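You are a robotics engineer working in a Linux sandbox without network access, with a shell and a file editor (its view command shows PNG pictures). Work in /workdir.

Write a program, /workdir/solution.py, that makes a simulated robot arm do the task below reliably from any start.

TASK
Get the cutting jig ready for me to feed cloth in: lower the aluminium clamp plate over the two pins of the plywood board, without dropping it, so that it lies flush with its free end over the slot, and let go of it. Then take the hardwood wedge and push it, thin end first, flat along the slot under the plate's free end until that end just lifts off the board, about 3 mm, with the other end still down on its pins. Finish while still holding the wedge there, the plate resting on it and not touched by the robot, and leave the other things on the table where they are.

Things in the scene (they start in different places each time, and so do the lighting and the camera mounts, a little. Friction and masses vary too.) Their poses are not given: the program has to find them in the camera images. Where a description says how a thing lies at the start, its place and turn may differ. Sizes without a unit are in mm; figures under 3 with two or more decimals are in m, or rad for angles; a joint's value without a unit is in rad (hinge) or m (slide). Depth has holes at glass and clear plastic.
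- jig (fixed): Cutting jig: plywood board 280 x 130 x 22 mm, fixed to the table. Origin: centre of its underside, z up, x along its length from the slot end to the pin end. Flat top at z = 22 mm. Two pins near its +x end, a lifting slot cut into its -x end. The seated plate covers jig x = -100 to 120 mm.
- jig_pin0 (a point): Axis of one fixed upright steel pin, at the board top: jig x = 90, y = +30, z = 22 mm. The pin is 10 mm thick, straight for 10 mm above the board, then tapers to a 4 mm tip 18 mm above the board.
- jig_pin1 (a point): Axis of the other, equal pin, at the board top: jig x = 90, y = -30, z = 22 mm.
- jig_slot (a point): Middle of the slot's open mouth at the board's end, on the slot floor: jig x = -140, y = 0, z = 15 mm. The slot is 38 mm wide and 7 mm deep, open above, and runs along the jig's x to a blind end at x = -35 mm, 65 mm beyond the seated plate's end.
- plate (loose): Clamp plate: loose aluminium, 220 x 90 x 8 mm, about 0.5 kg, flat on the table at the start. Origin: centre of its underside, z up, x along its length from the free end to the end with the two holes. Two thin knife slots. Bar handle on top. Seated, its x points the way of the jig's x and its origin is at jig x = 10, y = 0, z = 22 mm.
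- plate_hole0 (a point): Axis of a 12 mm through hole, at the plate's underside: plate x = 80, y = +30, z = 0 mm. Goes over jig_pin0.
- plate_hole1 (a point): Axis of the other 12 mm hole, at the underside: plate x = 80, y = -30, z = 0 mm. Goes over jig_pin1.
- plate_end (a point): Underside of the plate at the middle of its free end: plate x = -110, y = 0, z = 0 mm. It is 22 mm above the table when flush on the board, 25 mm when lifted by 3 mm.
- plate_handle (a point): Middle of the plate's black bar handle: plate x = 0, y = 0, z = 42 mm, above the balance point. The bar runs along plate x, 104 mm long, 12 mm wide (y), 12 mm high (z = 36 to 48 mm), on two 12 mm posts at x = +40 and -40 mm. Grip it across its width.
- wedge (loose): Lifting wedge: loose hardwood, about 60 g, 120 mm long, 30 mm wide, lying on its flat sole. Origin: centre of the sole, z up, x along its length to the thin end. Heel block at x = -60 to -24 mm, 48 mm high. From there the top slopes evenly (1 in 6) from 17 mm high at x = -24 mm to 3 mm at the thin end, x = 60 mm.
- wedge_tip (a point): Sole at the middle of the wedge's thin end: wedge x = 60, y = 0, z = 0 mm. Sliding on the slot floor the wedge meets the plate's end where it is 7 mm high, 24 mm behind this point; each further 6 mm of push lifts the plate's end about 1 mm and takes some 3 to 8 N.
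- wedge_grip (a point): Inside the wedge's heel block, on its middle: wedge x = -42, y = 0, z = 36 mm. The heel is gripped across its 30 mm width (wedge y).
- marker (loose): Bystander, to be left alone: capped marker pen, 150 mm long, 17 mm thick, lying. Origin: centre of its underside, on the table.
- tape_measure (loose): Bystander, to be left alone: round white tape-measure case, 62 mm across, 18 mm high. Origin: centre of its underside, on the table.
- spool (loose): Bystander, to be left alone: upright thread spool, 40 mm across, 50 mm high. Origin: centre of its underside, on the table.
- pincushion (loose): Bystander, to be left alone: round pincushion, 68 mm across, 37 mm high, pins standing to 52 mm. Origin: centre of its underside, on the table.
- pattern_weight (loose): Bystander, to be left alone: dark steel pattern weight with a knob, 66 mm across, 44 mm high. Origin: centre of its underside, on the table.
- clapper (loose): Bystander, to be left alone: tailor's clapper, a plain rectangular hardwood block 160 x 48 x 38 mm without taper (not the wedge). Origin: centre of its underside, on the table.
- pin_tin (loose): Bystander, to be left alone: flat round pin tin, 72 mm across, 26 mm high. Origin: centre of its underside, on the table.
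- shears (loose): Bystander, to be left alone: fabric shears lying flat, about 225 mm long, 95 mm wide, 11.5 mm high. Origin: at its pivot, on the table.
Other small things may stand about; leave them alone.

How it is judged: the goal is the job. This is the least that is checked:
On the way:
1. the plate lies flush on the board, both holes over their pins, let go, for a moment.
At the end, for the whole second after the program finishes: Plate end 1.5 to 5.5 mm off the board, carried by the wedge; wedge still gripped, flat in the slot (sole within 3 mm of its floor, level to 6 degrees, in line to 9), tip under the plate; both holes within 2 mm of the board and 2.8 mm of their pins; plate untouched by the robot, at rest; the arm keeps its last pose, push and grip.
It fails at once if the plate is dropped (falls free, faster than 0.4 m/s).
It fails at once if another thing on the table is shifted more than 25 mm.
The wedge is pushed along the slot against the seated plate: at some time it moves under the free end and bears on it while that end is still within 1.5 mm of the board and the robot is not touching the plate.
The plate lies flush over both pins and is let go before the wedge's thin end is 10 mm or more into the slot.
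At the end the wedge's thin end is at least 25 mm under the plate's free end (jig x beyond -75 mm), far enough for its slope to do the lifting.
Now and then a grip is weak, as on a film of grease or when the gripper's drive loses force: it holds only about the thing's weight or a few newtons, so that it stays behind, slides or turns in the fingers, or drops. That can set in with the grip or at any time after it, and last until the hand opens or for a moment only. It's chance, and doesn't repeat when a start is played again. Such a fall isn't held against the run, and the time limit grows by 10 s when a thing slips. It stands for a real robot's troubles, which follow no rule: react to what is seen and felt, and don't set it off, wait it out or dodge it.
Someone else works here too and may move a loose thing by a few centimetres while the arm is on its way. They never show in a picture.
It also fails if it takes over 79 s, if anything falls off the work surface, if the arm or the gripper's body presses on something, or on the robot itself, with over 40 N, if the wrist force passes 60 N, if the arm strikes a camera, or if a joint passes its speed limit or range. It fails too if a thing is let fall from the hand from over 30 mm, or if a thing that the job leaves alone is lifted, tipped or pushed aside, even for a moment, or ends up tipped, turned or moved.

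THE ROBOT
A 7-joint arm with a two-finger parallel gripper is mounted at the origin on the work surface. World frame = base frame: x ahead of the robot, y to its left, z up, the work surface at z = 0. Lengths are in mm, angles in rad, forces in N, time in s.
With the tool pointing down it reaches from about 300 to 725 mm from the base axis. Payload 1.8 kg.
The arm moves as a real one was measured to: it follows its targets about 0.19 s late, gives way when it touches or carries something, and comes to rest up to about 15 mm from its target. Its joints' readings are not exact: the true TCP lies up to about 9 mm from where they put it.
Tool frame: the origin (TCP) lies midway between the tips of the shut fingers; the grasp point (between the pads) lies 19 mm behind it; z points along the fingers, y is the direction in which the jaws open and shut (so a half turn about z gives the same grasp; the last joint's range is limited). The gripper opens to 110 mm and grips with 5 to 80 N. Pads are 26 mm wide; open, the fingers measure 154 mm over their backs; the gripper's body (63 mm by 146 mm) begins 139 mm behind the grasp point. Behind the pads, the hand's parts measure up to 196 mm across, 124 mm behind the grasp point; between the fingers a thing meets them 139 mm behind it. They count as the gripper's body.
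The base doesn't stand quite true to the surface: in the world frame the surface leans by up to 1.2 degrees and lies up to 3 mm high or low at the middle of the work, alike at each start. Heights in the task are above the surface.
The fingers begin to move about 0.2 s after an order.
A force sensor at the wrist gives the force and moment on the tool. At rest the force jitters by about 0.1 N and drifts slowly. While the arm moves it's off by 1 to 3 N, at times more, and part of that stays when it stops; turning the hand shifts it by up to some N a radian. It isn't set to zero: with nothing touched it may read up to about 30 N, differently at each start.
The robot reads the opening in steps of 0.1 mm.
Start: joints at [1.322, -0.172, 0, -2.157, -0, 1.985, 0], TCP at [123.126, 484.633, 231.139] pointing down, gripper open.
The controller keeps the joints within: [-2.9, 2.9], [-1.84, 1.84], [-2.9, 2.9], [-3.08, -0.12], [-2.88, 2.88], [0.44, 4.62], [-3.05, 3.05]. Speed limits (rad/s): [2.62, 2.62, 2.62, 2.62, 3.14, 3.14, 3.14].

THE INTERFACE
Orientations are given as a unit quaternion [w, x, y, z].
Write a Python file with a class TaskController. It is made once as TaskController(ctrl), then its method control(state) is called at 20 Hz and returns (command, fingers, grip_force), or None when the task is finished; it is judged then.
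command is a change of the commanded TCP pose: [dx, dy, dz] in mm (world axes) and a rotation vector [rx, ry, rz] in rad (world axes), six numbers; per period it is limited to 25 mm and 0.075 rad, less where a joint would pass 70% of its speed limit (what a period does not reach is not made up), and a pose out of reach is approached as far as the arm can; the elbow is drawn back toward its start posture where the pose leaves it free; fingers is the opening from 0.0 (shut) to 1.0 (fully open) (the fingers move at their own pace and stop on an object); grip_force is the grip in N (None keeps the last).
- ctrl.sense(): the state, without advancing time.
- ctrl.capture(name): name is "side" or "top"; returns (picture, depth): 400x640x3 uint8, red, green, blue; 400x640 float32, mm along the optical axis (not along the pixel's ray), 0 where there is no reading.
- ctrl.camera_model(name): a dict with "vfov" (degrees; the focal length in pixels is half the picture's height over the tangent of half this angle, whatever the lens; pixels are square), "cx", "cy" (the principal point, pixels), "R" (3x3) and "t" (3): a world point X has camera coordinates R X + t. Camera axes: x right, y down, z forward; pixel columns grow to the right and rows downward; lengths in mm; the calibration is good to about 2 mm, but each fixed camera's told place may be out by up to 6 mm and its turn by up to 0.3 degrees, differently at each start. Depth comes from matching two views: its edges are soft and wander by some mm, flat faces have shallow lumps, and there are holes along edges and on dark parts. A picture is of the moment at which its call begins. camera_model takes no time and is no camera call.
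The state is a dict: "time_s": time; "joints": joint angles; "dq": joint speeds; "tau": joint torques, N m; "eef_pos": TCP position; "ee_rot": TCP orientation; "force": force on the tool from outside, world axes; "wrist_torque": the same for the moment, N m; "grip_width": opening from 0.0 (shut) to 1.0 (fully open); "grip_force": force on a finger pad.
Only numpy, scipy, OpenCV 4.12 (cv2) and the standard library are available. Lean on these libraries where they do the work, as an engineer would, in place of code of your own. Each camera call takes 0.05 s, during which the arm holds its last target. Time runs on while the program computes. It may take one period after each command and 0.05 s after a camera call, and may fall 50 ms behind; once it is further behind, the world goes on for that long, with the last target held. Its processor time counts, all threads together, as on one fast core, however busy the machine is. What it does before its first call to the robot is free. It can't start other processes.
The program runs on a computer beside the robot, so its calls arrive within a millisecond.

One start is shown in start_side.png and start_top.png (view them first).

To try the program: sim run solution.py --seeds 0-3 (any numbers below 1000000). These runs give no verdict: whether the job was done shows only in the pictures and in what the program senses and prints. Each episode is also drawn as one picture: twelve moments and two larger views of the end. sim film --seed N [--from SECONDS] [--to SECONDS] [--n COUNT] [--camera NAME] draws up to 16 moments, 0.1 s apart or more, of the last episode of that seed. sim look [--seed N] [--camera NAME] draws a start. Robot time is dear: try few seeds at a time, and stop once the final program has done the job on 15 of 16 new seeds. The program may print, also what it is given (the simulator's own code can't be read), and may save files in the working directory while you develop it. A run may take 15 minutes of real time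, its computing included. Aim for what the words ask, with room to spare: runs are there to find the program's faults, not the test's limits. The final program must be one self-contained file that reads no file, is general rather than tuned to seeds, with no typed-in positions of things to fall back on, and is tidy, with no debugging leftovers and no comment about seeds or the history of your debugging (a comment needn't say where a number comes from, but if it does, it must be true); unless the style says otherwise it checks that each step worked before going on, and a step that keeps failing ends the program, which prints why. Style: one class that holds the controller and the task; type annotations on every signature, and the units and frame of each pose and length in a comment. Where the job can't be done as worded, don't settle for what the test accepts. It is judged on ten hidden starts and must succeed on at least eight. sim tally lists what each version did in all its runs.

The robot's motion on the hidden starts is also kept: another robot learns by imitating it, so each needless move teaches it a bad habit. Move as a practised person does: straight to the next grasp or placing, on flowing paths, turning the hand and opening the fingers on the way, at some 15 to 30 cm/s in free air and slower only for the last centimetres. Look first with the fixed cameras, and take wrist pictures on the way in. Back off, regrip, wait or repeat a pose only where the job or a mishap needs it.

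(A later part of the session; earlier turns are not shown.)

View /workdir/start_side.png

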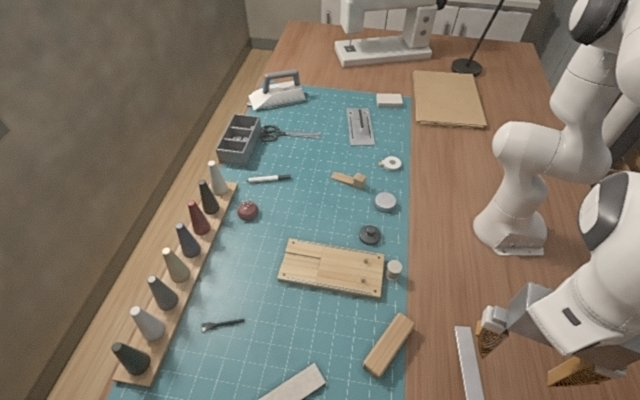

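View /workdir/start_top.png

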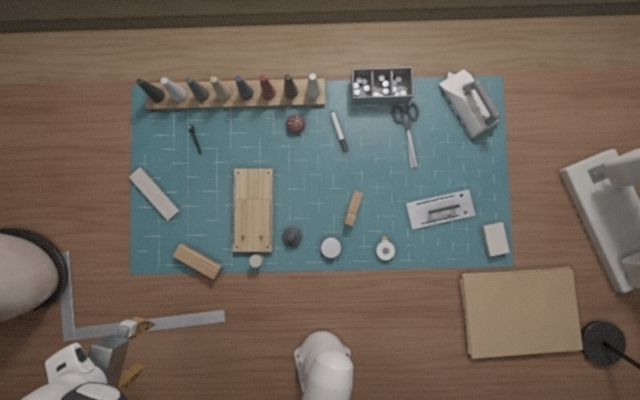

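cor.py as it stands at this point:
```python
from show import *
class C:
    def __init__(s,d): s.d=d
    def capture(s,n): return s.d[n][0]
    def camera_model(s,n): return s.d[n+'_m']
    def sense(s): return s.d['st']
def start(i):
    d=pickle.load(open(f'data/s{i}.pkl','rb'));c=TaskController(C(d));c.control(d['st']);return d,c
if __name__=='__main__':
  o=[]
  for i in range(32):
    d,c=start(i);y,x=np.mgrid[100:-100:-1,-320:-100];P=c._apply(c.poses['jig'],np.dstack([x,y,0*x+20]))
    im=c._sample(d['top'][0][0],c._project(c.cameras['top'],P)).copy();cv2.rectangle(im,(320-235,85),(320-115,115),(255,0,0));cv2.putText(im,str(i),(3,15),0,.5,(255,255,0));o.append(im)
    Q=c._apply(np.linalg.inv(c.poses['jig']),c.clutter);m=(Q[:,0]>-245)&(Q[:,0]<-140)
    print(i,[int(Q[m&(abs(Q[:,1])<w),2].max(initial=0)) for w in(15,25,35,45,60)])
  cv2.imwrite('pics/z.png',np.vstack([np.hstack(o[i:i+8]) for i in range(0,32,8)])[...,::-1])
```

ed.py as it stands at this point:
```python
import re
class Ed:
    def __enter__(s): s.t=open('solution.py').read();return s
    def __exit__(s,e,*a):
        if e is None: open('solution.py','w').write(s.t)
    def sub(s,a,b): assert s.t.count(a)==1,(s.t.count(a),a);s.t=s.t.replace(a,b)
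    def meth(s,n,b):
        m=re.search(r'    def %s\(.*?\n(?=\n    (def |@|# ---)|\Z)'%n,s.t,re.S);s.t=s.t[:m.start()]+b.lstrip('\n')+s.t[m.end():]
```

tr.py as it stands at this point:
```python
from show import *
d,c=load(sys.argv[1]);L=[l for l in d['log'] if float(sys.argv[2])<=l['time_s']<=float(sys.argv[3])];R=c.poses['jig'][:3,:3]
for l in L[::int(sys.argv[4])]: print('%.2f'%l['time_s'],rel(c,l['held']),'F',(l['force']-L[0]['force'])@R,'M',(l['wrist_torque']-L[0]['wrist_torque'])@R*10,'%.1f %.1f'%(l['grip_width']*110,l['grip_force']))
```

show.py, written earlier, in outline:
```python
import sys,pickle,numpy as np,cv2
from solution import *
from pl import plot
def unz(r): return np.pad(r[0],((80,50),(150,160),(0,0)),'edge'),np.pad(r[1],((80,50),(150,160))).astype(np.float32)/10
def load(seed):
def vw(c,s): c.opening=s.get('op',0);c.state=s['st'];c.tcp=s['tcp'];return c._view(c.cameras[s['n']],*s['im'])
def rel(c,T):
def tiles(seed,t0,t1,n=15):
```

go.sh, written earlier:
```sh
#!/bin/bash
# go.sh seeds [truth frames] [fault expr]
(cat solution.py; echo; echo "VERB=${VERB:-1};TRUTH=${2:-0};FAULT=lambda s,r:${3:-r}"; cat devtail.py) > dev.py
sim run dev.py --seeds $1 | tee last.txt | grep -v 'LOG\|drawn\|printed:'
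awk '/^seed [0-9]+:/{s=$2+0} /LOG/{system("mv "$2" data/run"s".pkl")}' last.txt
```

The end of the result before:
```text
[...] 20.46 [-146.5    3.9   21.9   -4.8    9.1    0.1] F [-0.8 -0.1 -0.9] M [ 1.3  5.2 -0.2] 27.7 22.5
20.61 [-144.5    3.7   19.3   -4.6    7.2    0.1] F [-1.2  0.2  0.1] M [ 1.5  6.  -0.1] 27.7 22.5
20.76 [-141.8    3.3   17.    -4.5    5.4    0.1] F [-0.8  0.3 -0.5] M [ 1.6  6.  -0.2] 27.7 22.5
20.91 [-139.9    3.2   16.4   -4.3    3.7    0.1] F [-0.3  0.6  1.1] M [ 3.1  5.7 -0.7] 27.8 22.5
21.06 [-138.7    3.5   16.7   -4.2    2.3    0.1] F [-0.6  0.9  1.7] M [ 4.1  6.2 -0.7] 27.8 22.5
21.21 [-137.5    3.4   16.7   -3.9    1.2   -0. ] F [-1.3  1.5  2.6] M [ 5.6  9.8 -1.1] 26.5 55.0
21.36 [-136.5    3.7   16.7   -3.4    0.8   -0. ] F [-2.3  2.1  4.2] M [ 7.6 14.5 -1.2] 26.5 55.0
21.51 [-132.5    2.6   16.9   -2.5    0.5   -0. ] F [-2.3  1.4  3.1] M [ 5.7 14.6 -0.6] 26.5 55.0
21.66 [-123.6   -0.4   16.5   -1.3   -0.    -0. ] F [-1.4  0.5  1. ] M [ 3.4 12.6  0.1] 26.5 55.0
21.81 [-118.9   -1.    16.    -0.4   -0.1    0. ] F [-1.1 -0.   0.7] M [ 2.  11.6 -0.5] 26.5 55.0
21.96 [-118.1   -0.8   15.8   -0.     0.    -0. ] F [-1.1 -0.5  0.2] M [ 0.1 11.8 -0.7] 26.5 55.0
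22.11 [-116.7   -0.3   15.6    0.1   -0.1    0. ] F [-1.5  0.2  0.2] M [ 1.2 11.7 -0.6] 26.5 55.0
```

```bash
cd /workdir && python3 - <<'E'
from cor import *
r=[]
for i in range(32):
    d,c=start(i);Q=c._apply(np.linalg.inv(c.poses['wedge']),c.clutter);m=(abs(Q[:,0]+42)<20)&(Q[:,2]>14);r.append(int(abs(Q[m,1]).min(initial=200)))
print(r)
import re,ast
t=open('solution.py').read()
print([n for n in set(re.findall(r'^([A-Z_]+) =',t,re.M)+re.findall(r'def (\w+)',t)) if len(re.findall(r'\b%s\b'%n,t))<2],max(map(len,t.splitlines())),len(t.splitlines()),re.findall('(?i)seed|debug|pickle|open\(',t))
print([f.name for f in ast.walk(ast.parse(t)) if isinstance(f,ast.FunctionDef) and (f.returns is None or any(a.annotation is None and a.arg!='self' for a in f.args.args))])
E
sed -n '/def _run/,/def _attempt/p;/def _choose_way/,/def _is_seated/p' solution.py
```

```text
[200, 200, 200, 200, 200, 200, 167, 200, 90, 200, 200, 200, 79, 200, 200, 71, 128, 129, 129, 196, 200, 200, 200, 88, 122, 200, 55, 200, 200, 200, 200, 200]
['__init__'] 109 1197 []
[]
    def _run(self) -> Steps:
        """The whole job."""
        self._survey()
        self.way = self._choose_way()
        outward = self.poses["plate"][:3, 3]  # mm, table frame
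        self._correct_tcp(-SHORTFALL * outward / np.linalg.norm(outward))
        self.commanded = self.table @ self.tcp
        self._halt()
        self.home = self.goal.copy()
        yield from self._attempt("plate", self._seat_plate)
        if self.way.intrusion > 3:
            raise RuntimeError("a thing that is to be left alone blocks the way into the slot")
        yield from self._attempt("wedge", self._drive_wedge)
        plate = self._fit([self._look("side")], "plate", self._seat(), HELD["plate"])[0]
        if not self._is_seated(plate, np.inf):
            raise RuntimeError("the plate has come off its pins")
        print("Done: the plate is on its pins and its free end rests on the wedge.")

    def _attempt(self, name: str, job: Callable[[], Steps]) -> Steps:
    def _choose_way(self) -> Way:
        """The plainest way into the slot that keeps the wedge and the fingers off other things.

        Where a thing stands behind the slot, the heel comes in raised or swung aside, or is
        gripped higher up. If no way has room to spare, the one with the most room is returned.
        """
        ways = [Way(tip=tip, yaw=yaw, pitch=pitch, grip_depth=depth) for depth, pitch, yaw, tip in
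                itertools.product((PAD_DEPTH, 5), (0, 0.12, 0.24), (0, 0.07, -0.07, 0.14, -0.14), TIP_ENTRY)]
        heel = self._apply(self.poses["jig"], (TIP_CONTACT - 2 * WEDGE_TIP, 0, 0))  # mm, table frame
        near = self.clutter[np.linalg.norm(self.clutter - heel, axis=1) < 100]
        crowding = []
        for way in ways:
            x, y, z = np.vstack([self._apply(np.linalg.inv(self._on_way(way, tip)), near)
                                 for tip in np.linspace(way.tip, TIP_LIFTED, 10)]).T  # mm, wedge frame
            along, above = x - GRASP_POINT["wedge"][0], z - GRASP_POINT["wedge"][2]  # mm
            in_wedge = np.min([WEDGE_TIP + x, GRASP_WIDTH["wedge"] / 2 - abs(y), z], axis=0)
            in_fingers = np.min([PAD_WIDTH / 2 - abs(along), 24 - abs(y), above + way.grip_depth], axis=0)
            depths = np.maximum(in_wedge, in_fingers)  # mm; negative for points outside
            way.intrusion = depths.max(initial=-np.inf)
            if way.intrusion < -BERTH:
                return way
            crowding.append(np.sum(np.maximum(depths + BERTH, 0) ** 2))
        return ways[np.argmin(crowding)]

    def _on_way(self, way: Way, tip: float) -> Array:
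        """Pose of the wedge on a way, with its tip on the slot floor at jig x = tip mm.

        It is flat by the time its slope meets the plate, and in line by the end of the push.
        """
        inside = max(tip - SLOT_MOUTH, 1.0)  # mm
        skew = np.clip(0.005 * (TIP_LIFTED - tip), 0, SLOT_PLAY / inside)  # rad, at most
        yaw, pitch = np.clip(way.yaw, -skew, skew), np.clip(0.015 * (TIP_CONTACT - tip), 0, way.pitch)
        return (self.poses["jig"] @ self._pose((tip, yaw * inside / 2, SLOT_FLOOR), (yaw, pitch, 0))
                @ self._pose((-WEDGE_TIP, 0, 0)))

    def _is_seated(self, plate: Array, lift: float = 5.0) -> bool:
<stdin>:8: SyntaxWarning: invalid escape sequence '\('
```

```bash
cd /workdir && python3 - <<'E'
from ed import Ed
with Ed() as e:
    e.sub('''        ways = [Way(tip=tip, yaw=yaw, pitch=pitch, grip_depth=depth) for depth, pitch, yaw, tip in
                itertools.product((PAD_DEPTH, 5), (0, 0.12, 0.24), (0, 0.07, -0.07, 0.14, -0.14), TIP_ENTRY)]
''','''        ways = [Way(tip=tip, yaw=yaw, pitch=pitch, grip_depth=depth)
                for depth in (PAD_DEPTH, 5) for pitch in (0, 0.12, 0.24)
                for yaw in (0, 0.07, -0.07, 0.14, -0.14) for tip in TIP_ENTRY]
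''')
E
sim run solution.py --seeds 100-103; sim tally | tail -2
```

```text
seed 100: ran (22.14 s, 0.49 s of it while the program computed)
  peaks (forces smoothed over 0.04 s; joint_speed as a share of its limit): {'wrist_N': 8.49, 'joint_speed': 0.38}
  printed:
    The plate's end is 2.8 mm off the board.
    Done: the plate is on its pins and its free end rests on the wedge.
seed 101: ran (22.82 s, 0.52 s of it while the program computed)
  peaks (forces smoothed over 0.04 s; joint_speed as a share of its limit): {'wrist_N': 9.02, 'joint_speed': 0.62}
  printed:
    The plate's end is 3.5 mm off the board.
    Done: the plate is on its pins and its free end rests on the wedge.
seed 102: ran (22.47 s, 0.53 s of it while the program computed)
  peaks (forces smoothed over 0.04 s; joint_speed as a share of its limit): {'wrist_N': 8.06, 'joint_speed': 0.34}; upsets: ['plate was moved 26 mm at 3.5 s']
  printed:
    The plate's end is 3.4 mm off the board.
    Done: the plate is on its pins and its free end rests on the wedge.
seed 103: ran (21.65 s, 0.45 s of it while the program computed)
  peaks (forces smoothed over 0.04 s; joint_speed as a share of its limit): {'wrist_N': 8.45, 'joint_speed': 0.58}; upsets: ['plate was moved 18 mm at 3.3 s']
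  printed:
    The plate's end is 3.5 mm off the board.
    Done: the plate is on its pins and its free end rests on the wedge.
seed 100 drawn, picture: /workdir/pics/film_100_100.png
seed 101 drawn, picture: /workdir/pics/film_100_101.png
seed 102 drawn, picture: /workdir/pics/film_100_102.png
seed 103 drawn, picture: /workdir/pics/film_100_103.png
4 run
version 21, dev.py: 2 runs, on seeds 3,15; peak wrist force 10 N, highest fall 0 mm, largest shift of a thing to be left alone 0 mm
version 22, solution.py as it stands: 4 runs, on seeds 100-103; peak wrist force 9 N, highest fall 0 mm, largest shift of a thing to be left alone 0 mm
```

View /workdir/pics/film_100_102.png

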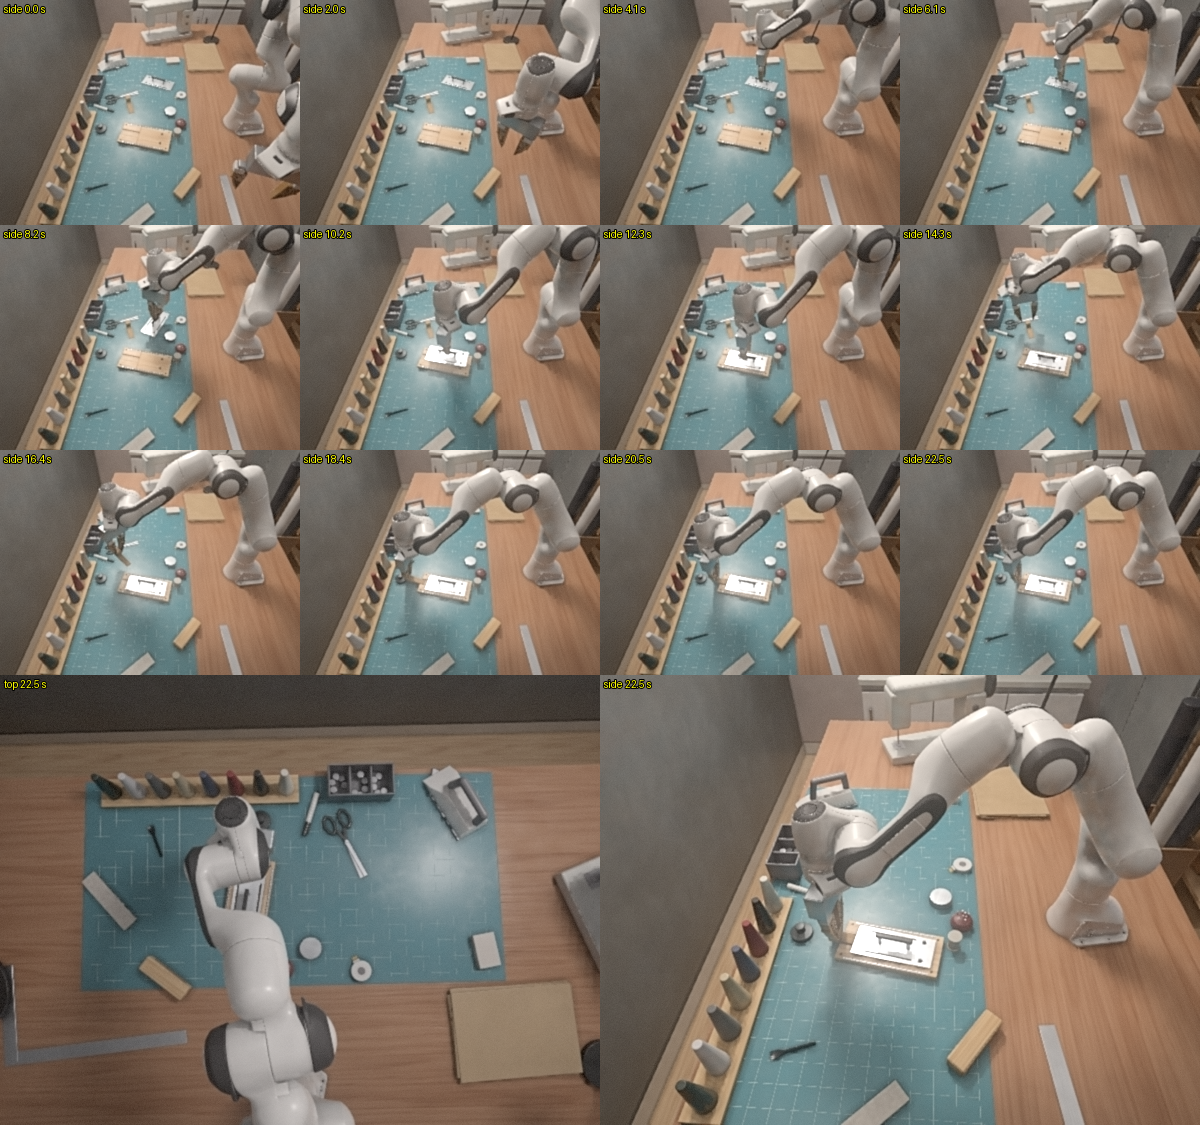

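```bash
cd /workdir && sim run solution.py --seeds 104-107 | grep -v 'drawn\|printed'; sim tally | tail -1
```

```text
seed 104: ran (21.56 s, 0.56 s of it while the program computed)
  peaks (forces smoothed over 0.04 s; joint_speed as a share of its limit): {'wrist_N': 6.9, 'joint_speed': 0.47}
    The plate's end is 3.1 mm off the board.
    Done: the plate is on its pins and its free end rests on the wedge.
seed 105: ran (23.62 s, 0.57 s of it while the program computed)
  peaks (forces smoothed over 0.04 s; joint_speed as a share of its limit): {'wrist_N': 8.16, 'joint_speed': 0.57}; upsets: ['plate was moved 29 mm at 4.0 s']
    The plate's end is 3.5 mm off the board.
    Done: the plate is on its pins and its free end rests on the wedge.
seed 106: ran (20.75 s, 0.55 s of it while the program computed)
  peaks (forces smoothed over 0.04 s; joint_speed as a share of its limit): {'wrist_N': 10.92, 'joint_speed': 0.43}
    The plate's end is 1.8 mm off the board.
    Done: the plate is on its pins and its free end rests on the wedge.
seed 107: ran (22.81 s, 0.56 s of it while the program computed)
  peaks (forces smoothed over 0.04 s; joint_speed as a share of its limit): {'wrist_N': 9.97, 'joint_speed': 0.27}
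    The plate's end is 2.1 mm off the board.
    Done: the plate is on its pins and its free end rests on the wedge.
4 run
version 22, solution.py as it stands: 8 runs, on seeds 100-107; peak wrist force 11 N, highest fall 0 mm, largest shift of a thing to be left alone 5 mm
```

```bash
cd /workdir && VERB=2 ./go.sh 106; VERB=3 ./go.sh 107; sim tally | tail -3; python3 chk.py 106 107; python3 tr.py 106 15.8 30 2;  python3 show.py 106 0 30
```

```bash
cd /workdir && python3 - <<'E'
import cv2,glob,numpy as np
o=[]
for s in range(104,108):
    im=cv2.imread(glob.glob(f'pics/film_104_{s}.png')[0]);o.append(np.hstack([cv2.resize(im[225*r+40:225*r+170,300*c+70:300*c+200],(390,390),interpolation=cv2.INTER_CUBIC) for r,c in((0,0),(0,2),(0,3),(1,3),(2,3))]))
cv2.imwrite('pics/y.png',np.vstack(o))
E
```

View /workdir/pics/y.png

```text
seed 106: ran (21.13 s, 0.58 s of it while the program computed)
  peaks (forces smoothed over 0.04 s; joint_speed as a share of its limit): {'wrist_N': 6.2, 'joint_speed': 0.43}
      6.18 picked plate [-140.7  412.2    0.    20.3   -0.    -0.1] kin [-140.7  412.2    0.    20.3   -0.    -0.1] w 9.3
      8.93 hover plate [ 9.4 -0.4 50.7  0.2  0.1 -0. ] kin [ 5.3  0.3 50.  -0.2  0.1 -0.3] w 6.9
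      9.98 down plate [11.1 -0.6 22.5  0.1 -0.1 -0. ] kin [ 7.   0.1 21.8 -0.4 -0.1 -0.3] w 6.9
      9.98 release plate [10.2 -0.2 22.6 -1.5  0.  -0.5] kin [ 9.9 -0.1 21.8 -0.4 -0.1 -0.3] w 6.9
      13.43 picked wedge [ -0.  199.1   0.  -61.9   0.   -0.1] kin [ -0.  199.1   0.  -61.9   0.   -0.1] w 27.4
      16.13 hover wedge [-178.9    0.6   37.     0.     0.    -0. ] kin [-179.8    1.2   37.7   -0.1    0.    -0. ] w 27.4
      16.98 down wedge [-179.2    0.3   14.9   -0.1    0.     0. ] kin [-180.1    1.    15.5   -0.2    0.     0. ] w 27.4
      19.18 pushed [-116.4    0.6   15.6   -0.1    0.1    0. ] kin [-116.6    1.3   16.2   -0.2    0.1    0. ] w 27.4
    The plate's end is 3.3 mm off the board.
    Done: the plate is on its pins and its free end rests on the wedge.
      cal [-2.8  0.8 -0. ] [-119.     0.     0.    19.   -11.6]
1 run
seed 107: ran (23.32 s, 0.52 s of it while the program computed)
  peaks (forces smoothed over 0.04 s; joint_speed as a share of its limit): {'wrist_N': 7.23, 'joint_speed': 0.27}
      5.97 picked plate [-33.2 658.5  -0.    4.9  -0.   -0.1] kin [-33.2 658.5  -0.    4.9  -0.   -0.1] w 9.3
      9.67 hover plate [10.3 -0.  51.6 -0.1  0.1  0.1] kin [ 6.2 -4.8 53.9 -0.4  0.2 -0.1] w 6.9
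      10.72 down plate [10.   0.1 22.2  0.  -0.   0. ] kin [ 5.9 -4.6 24.4 -0.2  0.  -0.2] w 6.9
      10.72 release plate [ 9.7  0.6 21.8 -0.5 -0.  -0.4] kin [ 6.6  0.7 24.4 -0.2  0.  -0.2] w 6.9
      15.17 picked wedge [-77.7 500.6   0.  -54.7   0.   -0.2] kin [-77.7 500.6   0.  -54.7   0.   -0.2] w 27.3
      18.27 hover wedge [-179.1   -0.8   36.9   -0.    -0.2   -0.1] kin [-176.5    0.6   39.4   -0.1   -0.2   -0.1] w 27.3
      19.17 down wedge [-179.5    0.4   14.2    0.     0.     0.1] kin [-176.8    1.8   16.7   -0.     0.     0.1] w 27.3
      21.37 pushed [-116.8    0.5   15.     0.     0.2    0.1] kin [-112.     1.8   17.5   -0.     0.2    0.1] w 27.3
    The plate's end is 2.7 mm off the board.
    Done: the plate is on its pins and its free end rests on the wedge.
      cal [-0.3 -5.4 -0. ] [-119.    0.    0.   19.  -inf]
1 run
version 22, solution.py as it stands: 8 runs, on seeds 100-107; peak wrist force 11 N, highest fall 0 mm, largest shift of a thing to be left alone 5 mm
version 23, dev.py: 1 runs, on seeds 106; peak wrist force 6 N, highest fall 0 mm, largest shift of a thing to be left alone 5 mm
version 24, dev.py: 1 runs, on seeds 107; peak wrist force 7 N, highest fall 0 mm, largest shift of a thing to be left alone 4 mm
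106 t 19.2 lift 3.0 holes [91.7 -4.1 23.7 -0.2] grip 55 bystanders 7 max px [0. 1.] q7 1.00
107 t 21.4 lift 2.3 holes [90.5 -1.3 23.  -0.3] grip 55 bystanders 5 max px [0.2 1. ] q7 0.91
15.83 [-179.7   -1.9   57.6    0.2   -0.    -0.1] F [0. 0. 0.] M [0. 0. 0.] 27.4 54.8
15.98 [-178.1   -0.4   47.1    0.1   -0.1   -0. ] F [-0.2 -0.3  0.4] M [ 0.3 -0.4 -0.1] 27.4 54.8
16.08 [-178.9    0.3   40.     0.1    0.    -0. ] F [-0.4 -0.1 -0.4] M [0.4 0.1 0. ] 27.4 54.8
16.18 [-178.9    0.8   34.6    0.    -0.    -0. ] F [-0.7 -0.  -0.5] M [ 0.4 -0.2 -0. ] 27.4 54.8
16.28 [-178.9    1.    31.8    0.    -0.     0. ] F [-0.6 -0.  -0.2] M [0.3 0.1 0. ] 27.4 54.8
16.38 [-178.5    1.    30.6    0.    -0.1    0.1] F [-0.5  0.   0.1] M [ 0.3 -0.1  0.1] 27.4 54.8
16.48 [-178.5    0.5   29.8   -0.    -0.1    0.1] F [-0.4  0.1  0.6] M [ 0.2 -0.1  0. ] 27.4 54.8
16.58 [-178.8    0.1   27.9   -0.1   -0.     0.1] F [-0.3 -0.4  0.8] M [ 0.  -0.1 -0.1] 27.4 54.8
16.68 [-178.7    0.1   24.7   -0.1   -0.     0.1] F [-0.1 -0.4  0. ] M [ 0.1 -0.2 -0.1] 27.4 54.8
16.78 [-178.6    0.3   20.8   -0.1   -0.     0.1] F [-0.  -0.1 -0. ] M [ 0.3 -0.1 -0.1] 27.4 54.8
16.88 [-178.8    0.3   17.2   -0.1   -0.     0. ] F [-0.3 -0.   0.1] M [ 0.3 -0.2 -0. ] 27.4 54.8
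16.98 [-179.2    0.3   14.9   -0.1    0.     0. ] F [-0.6  0.2  2.6] M [ 0.7 -2.   0. ] 27.4 54.8
17.08 [-179.2    0.3   14.7   -0.1    0.     0. ] F [-0.7 -0.2  2.9] M [ 0.6 -1.7 -0. ] 27.4 54.8
17.18 [-179.4    0.2   15.5   -0.1    0.1    0.1] F [-0.2 -0.5  1.5] M [ 0.6 -2.3 -0.1] 27.4 54.8
17.28 [-178.8    0.2   16.1   -0.1    0.1    0.1] F [-0.4 -0.5  0.6] M [ 0.3  0.1 -0. ] 27.4 54.8
17.38 [-177.1    0.1   15.7   -0.2    0.     0.1] F [-0.5 -0.1  0.9] M [0.3 0.2 0. ] 27.4 54.8
17.48 [-175.5   -0.2   15.6   -0.2    0.1    0.1] F [-0.9 -0.2  1.6] M [ 0.2  0.7 -0. ] 27.4 54.8
17.58 [-172.2   -0.2   16.    -0.2    0.1    0. ] F [-0.9 -0.1  0.7] M [ 0.2  0.3 -0.1] 27.4 54.8
17.68 [-167.7   -0.1   15.7   -0.1    0.1    0.1] F [-1.1  0.1  1.1] M [0.2 0.2 0. ] 27.4 54.8
17.78 [-163.6   -0.2   15.9   -0.1    0.1    0.1] F [-0.9 -0.7  1.2] M [ 0.2  0.3 -0.1] 27.4 54.8
17.88 [-159.    -0.    15.9   -0.     0.1    0.1] F [-0.5 -0.5  0.6] M [ 0.1  0.1 -0.1] 27.4 54.8
17.98 [-154.8    0.2   15.7   -0.     0.1    0.1] F [-0.5 -0.4  0.9] M [ 0.2  0.4 -0. ] 27.4 54.8
18.08 [-151.     0.3   15.8   -0.     0.1    0.1] F [-0.8 -0.5  0.8] M [ 0.2  0.4 -0.1] 27.4 54.8
18.18 [-146.8    0.4   15.7   -0.     0.1    0.1] F [-0.8 -0.   1.1] M [0.3 0.5 0.1] 27.4 54.8
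18.28 [-142.9    0.3   15.8   -0.     0.1    0.1] F [-0.6 -0.6  1.3] M [ 0.2  0.5 -0.2] 27.4 54.8
18.38 [-138.8    0.3   15.7   -0.     0.1    0.1] F [-0.8 -0.2  1.1] M [0.3 0.7 0. ] 27.4 54.8
18.48 [-135.2    0.3   15.7   -0.     0.2    0.1] F [-2.3 -0.3  0.8] M [ 0.4  4.6 -0. ] 27.4 54.8
18.58 [-133.9    0.1   15.7   -0.     0.5    0. ] F [-2.2 -0.3  1.3] M [ 0.1  5.5 -0.3] 27.4 54.8
18.68 [-129.4    0.2   15.5   -0.1    0.3   -0. ] F [-2.5 -0.3  1.7] M [ 0.3  6.1 -0.2] 27.4 54.8
18.78 [-123.8    0.1   15.6   -0.     0.1   -0. ] F [-2.4 -1.   1.6] M [ 0.3  6.1 -0.1] 27.4 54.8
18.88 [-120.1    0.2   15.6   -0.     0.1    0. ] F [-2.2 -0.3  1.3] M [ 0.2  6.  -0. ] 27.4 54.8
18.98 [-117.9    0.5   15.6    0.     0.1    0.1] F [-2.1 -0.2  1.5] M [ 0.1  5.8 -0. ] 27.4 54.8
19.08 [-116.6    0.6   15.6   -0.     0.1    0.1] F [-2.  -0.2  1.4] M [0.2 5.7 0. ] 27.4 54.8
19.23 [-116.4    0.6   15.6   -0.1    0.1    0. ] F [-2.1 -0.6  1.9] M [0.2 5.  0.2] 27.4 54.8
```

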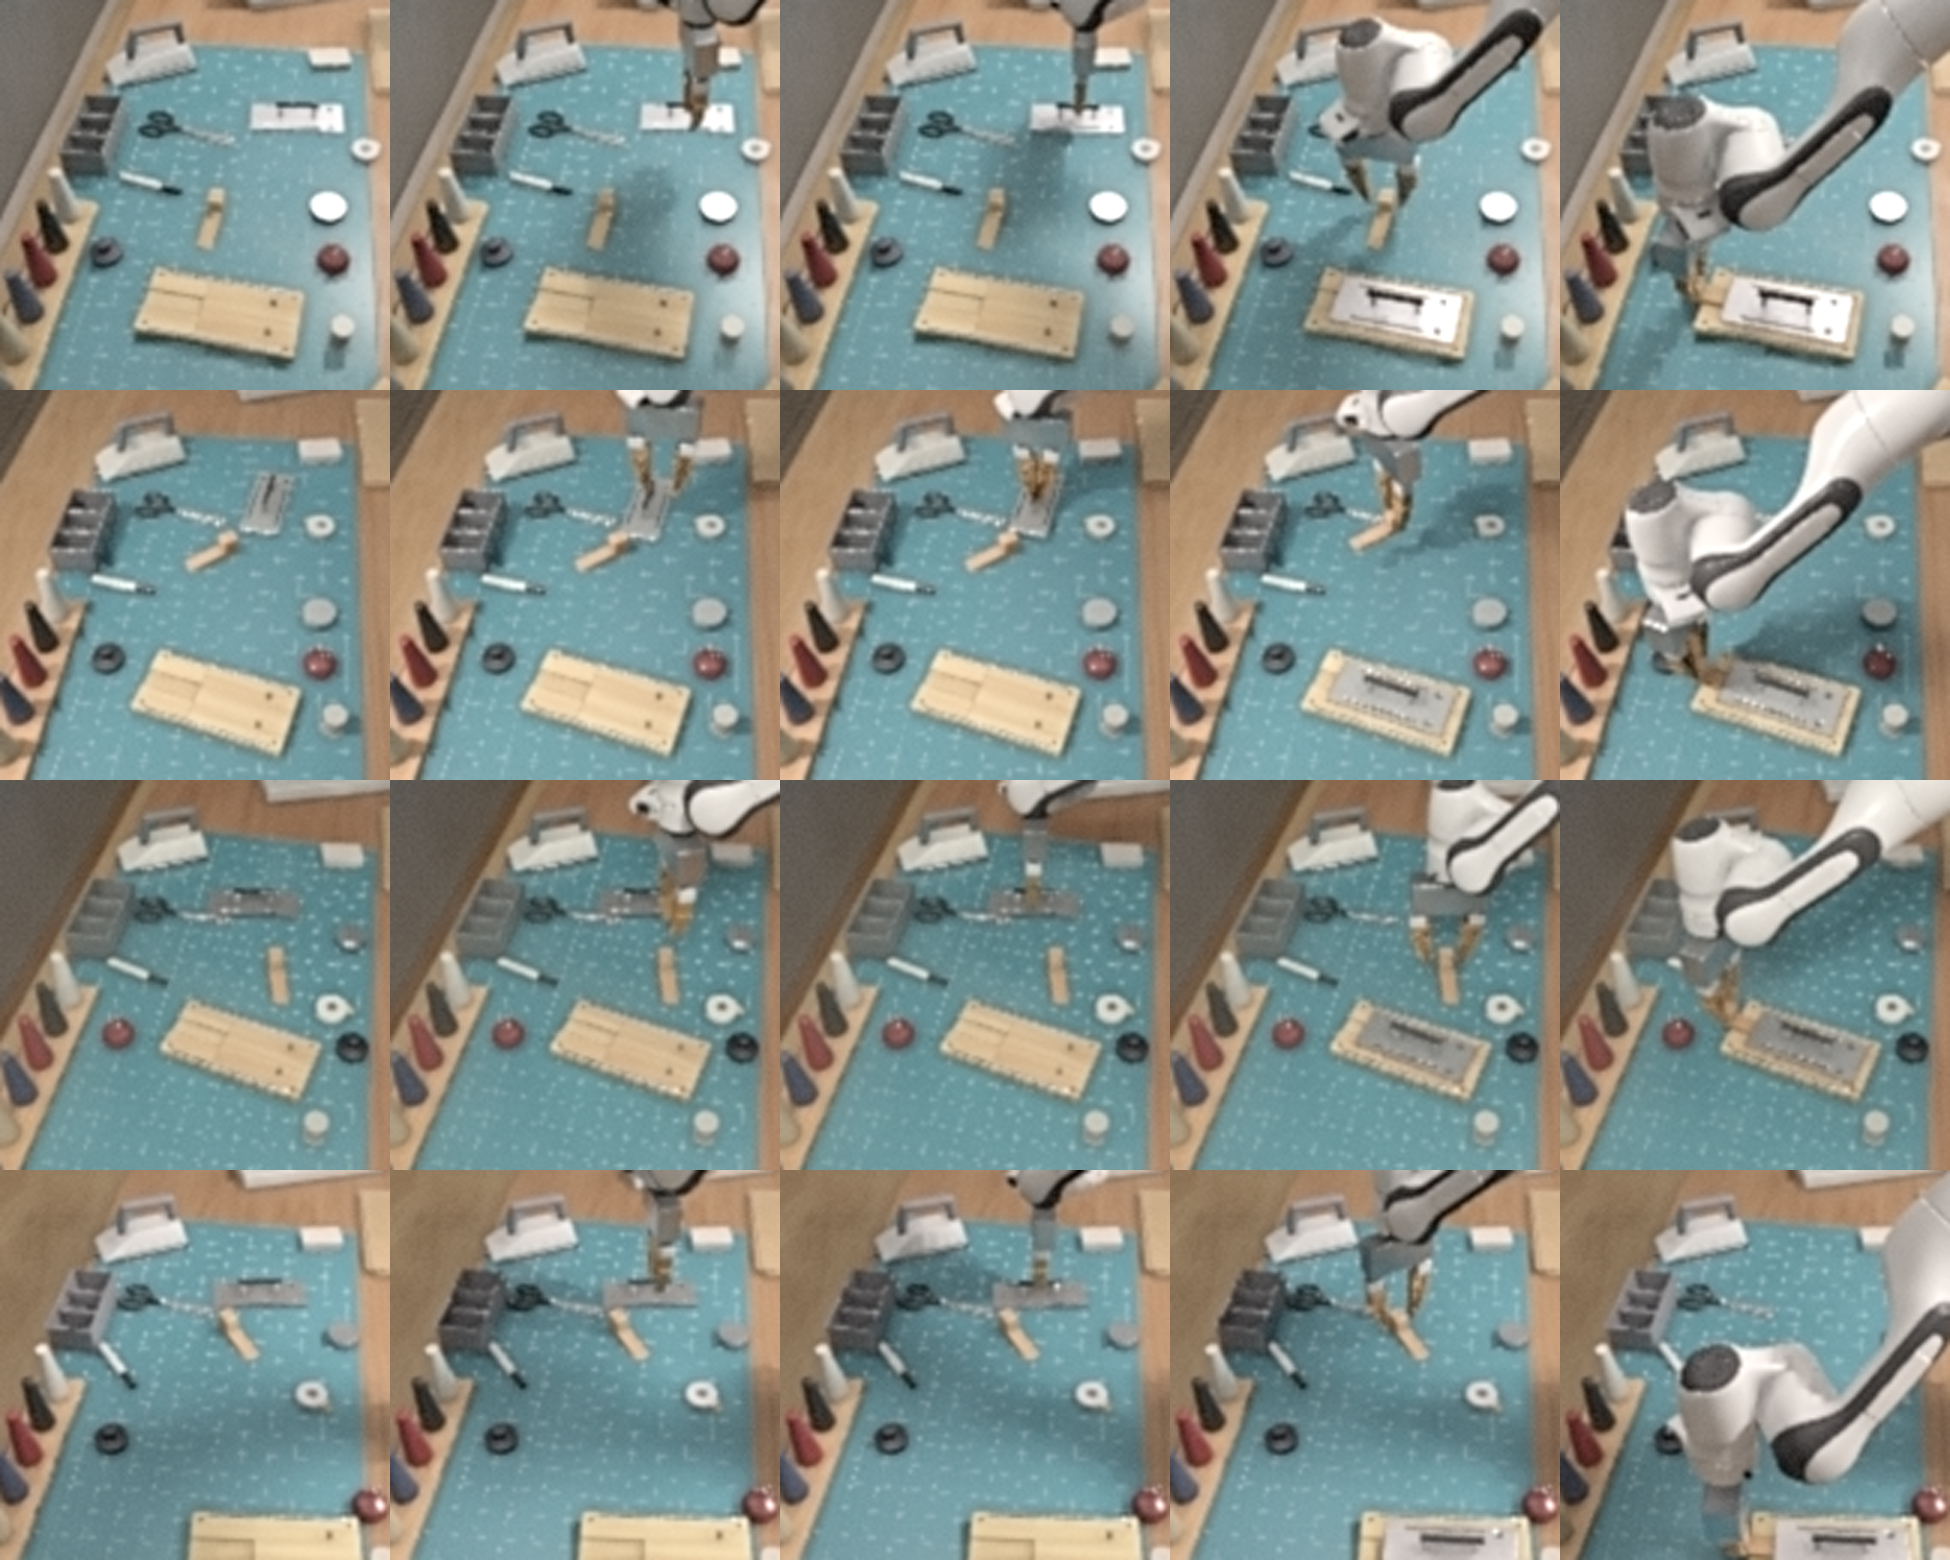

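```bash
cd /workdir && cat > idle.py <<'E'
class TaskController:
    def __init__(s,c): pass
    def control(s,st): return None if st['time_s']>1 else ([0]*6,1.0,None)
E
sim run idle.py --seeds 106-107 | grep -v drawn; sim tally | tail -1; python3 - <<'E'
from show import *
o=[]
for seed in (106,107):
    d,c=load(seed);ev=dict(d['ev']);P={n:X for n,_,_,_,(X,_) in d['shots'][1]['fits'][-3:]};ctr=c._apply(P['plate'],(-110,-45,5));r=[]
    for n,im in(('top',d['shots'][0]['im'][0]),('top',d['extra']['top'][0]),('side',d['shots'][1]['im'][0]),('side',unz(d['extra']['after'][0])[0])):
        u=c._project(c.cameras[n],ctr).round()-40;a=cv2.warpAffine(im,np.array([[6,0,-6*u[0]],[0,6,-6*u[1]]]),(480,480),flags=cv2.INTER_CUBIC);r.append(cv2.convertScaleAbs(a,alpha=140/a.mean()))
    o.append(np.hstack(r))
    for k in('plate','wedge'):
        L=[l for l in d['log'] if -.6<l['time_s']-ev['picked '+k]<.6];print(seed,k)
        for l in L[::2]: print('%.2f'%l['time_s'],c._apply(np.linalg.inv(P[k]),l['tcp'][:3,3]),(l['force']-L[0]['force'])@P[k][:3,:3],'%.1f'%(l['grip_width']*110))
cv2.imwrite('pics/y.png',np.vstack(o)[...,::-1])
E
```

View /workdir/pics/y.png

```text
seed 106: ran (2.35 s)
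  peaks (forces smoothed over 0.04 s; joint_speed as a share of its limit): {'wrist_N': 0.06, 'joint_speed': 0.0}
seed 107: ran (2.35 s)
  peaks (forces smoothed over 0.04 s; joint_speed as a share of its limit): {'wrist_N': 0.06, 'joint_speed': 0.0}
2 run
version 25, idle.py: 2 runs, on seeds 106-107; peak wrist force 0 N, highest fall 0 mm, largest shift of a thing to be left alone 0 mm
106 plate
5.58 [-0.5 -0.7 35.6] [0. 0. 0.] 54.0
5.68 [-0.3 -0.4 28.4] [-0.3  0.   0.1] 54.0
5.78 [-0.5  0.  23.2] [-0.2  0.3  0.2] 54.0
5.88 [-0.6  0.  20.7] [0.  0.2 0.4] 54.0
5.98 [-0.4 -0.2 20.3] [-0.3  0.2  0.4] 54.0
6.08 [-0.3 -0.2 20.9] [-0.5  0.3  0.5] 28.2
6.18 [-0.2  0.2 21.4] [-0.8  0.3 -2.2] 9.3
6.33 [-0.1 -0.1 21.8] [-0.6  0.5 -4.4] 8.0
6.43 [-1.1  0.  24.3] [ 0.1  0.3 -5.6] 6.9
6.53 [-2.1  0.3 32.9] [ 0.1  0.3 -6.3] 6.9
6.68 [-3.  -0.  56.4] [-0.7  1.5 -4.5] 6.9
6.78 [-2.6 -3.6 72.8] [-0.9  1.4 -2.6] 6.9
106 wedge
12.83 [-42.2  -0.2  35.7] [0. 0. 0.] 64.0
12.93 [-42.3  -0.1  27.1] [ 0.1  0.3 -0.6] 64.0
13.03 [-42.5  -0.3  20.5] [-0.2 -0.3 -0.4] 64.0
13.13 [-42.9  -0.4  16.5] [-0.  -0.2 -0.4] 64.0
13.23 [-42.8  -0.1  15.3] [ 0.2  0.  -0. ] 64.0
13.33 [-42.9  -0.4  16. ] [ 0.  -0.2 -0.4] 55.0
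13.43 [-42.8  -0.9  17.2] [ 0.6 -0.1 -0.5] 27.4
13.58 [-42.6  -1.2  18.1] [ 0.1  0.3 -1. ] 27.4
13.68 [-42.5  -1.8  21.7] [ 0.2  0.5 -1.8] 27.4
13.78 [-42.   -1.8  30.2] [-0.3 -0.4 -1.5] 27.4
13.93 [-41.9  -2.2  52.4] [ 0.4 -0.5 -1.3] 27.4
107 plate
5.42 [ 0.2  0.3 31.9] [0. 0. 0.] 54.0
5.52 [ 0.8  1.2 25.7] [0.4 1.  0.2] 54.0
5.62 [ 0.2  1.  21.8] [0.5 0.6 0. ] 54.0
5.72 [-0.8 -0.2 20.4] [0.  0.5 0.4] 54.0
5.82 [-0.8 -0.3 20.7] [-0.1  0.5  0.3] 44.9
5.92 [-0.7  0.8 21.6] [-2.5 -0.4  1.8] 11.1
6.07 [-0.3  0.3 21.5] [-0.1  0.8 -2.8] 9.3
6.17 [-0.7 -0.  22.1] [ 0.2  0.5 -6. ] 6.9
6.27 [-1.2 -0.2 26. ] [ 0.6 -0.1 -7. ] 6.9
6.37 [-2.  -0.2 37.5] [ 0.7  0.1 -6. ] 6.9
6.52 [-2.9 -1.  63. ] [ 0.4  0.4 -4.8] 6.9
107 wedge
14.57 [-42.1   0.4  36.1] [0. 0. 0.] 64.0
14.67 [-42.2   0.1  27.2] [ 0.   0.4 -0.6] 64.0
14.77 [-42.3   0.3  20.5] [-0.   0.1 -0.7] 64.0
14.87 [-42.9   0.6  16.8] [ 0.   0.2 -0.4] 64.0
14.97 [-42.7   0.4  15.9] [0.1 0.2 0.3] 64.0
15.07 [-42.5  -0.3  16.3] [0.  0.2 0.1] 55.0
15.17 [-42.5  -0.9  16.9] [ 0.1  0.2 -0.4] 27.3
15.32 [-42.6  -1.3  17.7] [-0.1  0.2 -1.2] 27.3
15.42 [-43.2  -1.6  21.3] [-0.3  0.3 -1.4] 27.3
15.52 [-42.6  -1.5  29.3] [-0.1  0.1 -0.3] 27.3
15.67 [-41.3  -2.5  48.1] [-1.1  0.9 -0.8] 27.3
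15.77 [-37.1  -6.3  60.9] [ 0.   0.2 -0. ] 27.3
```

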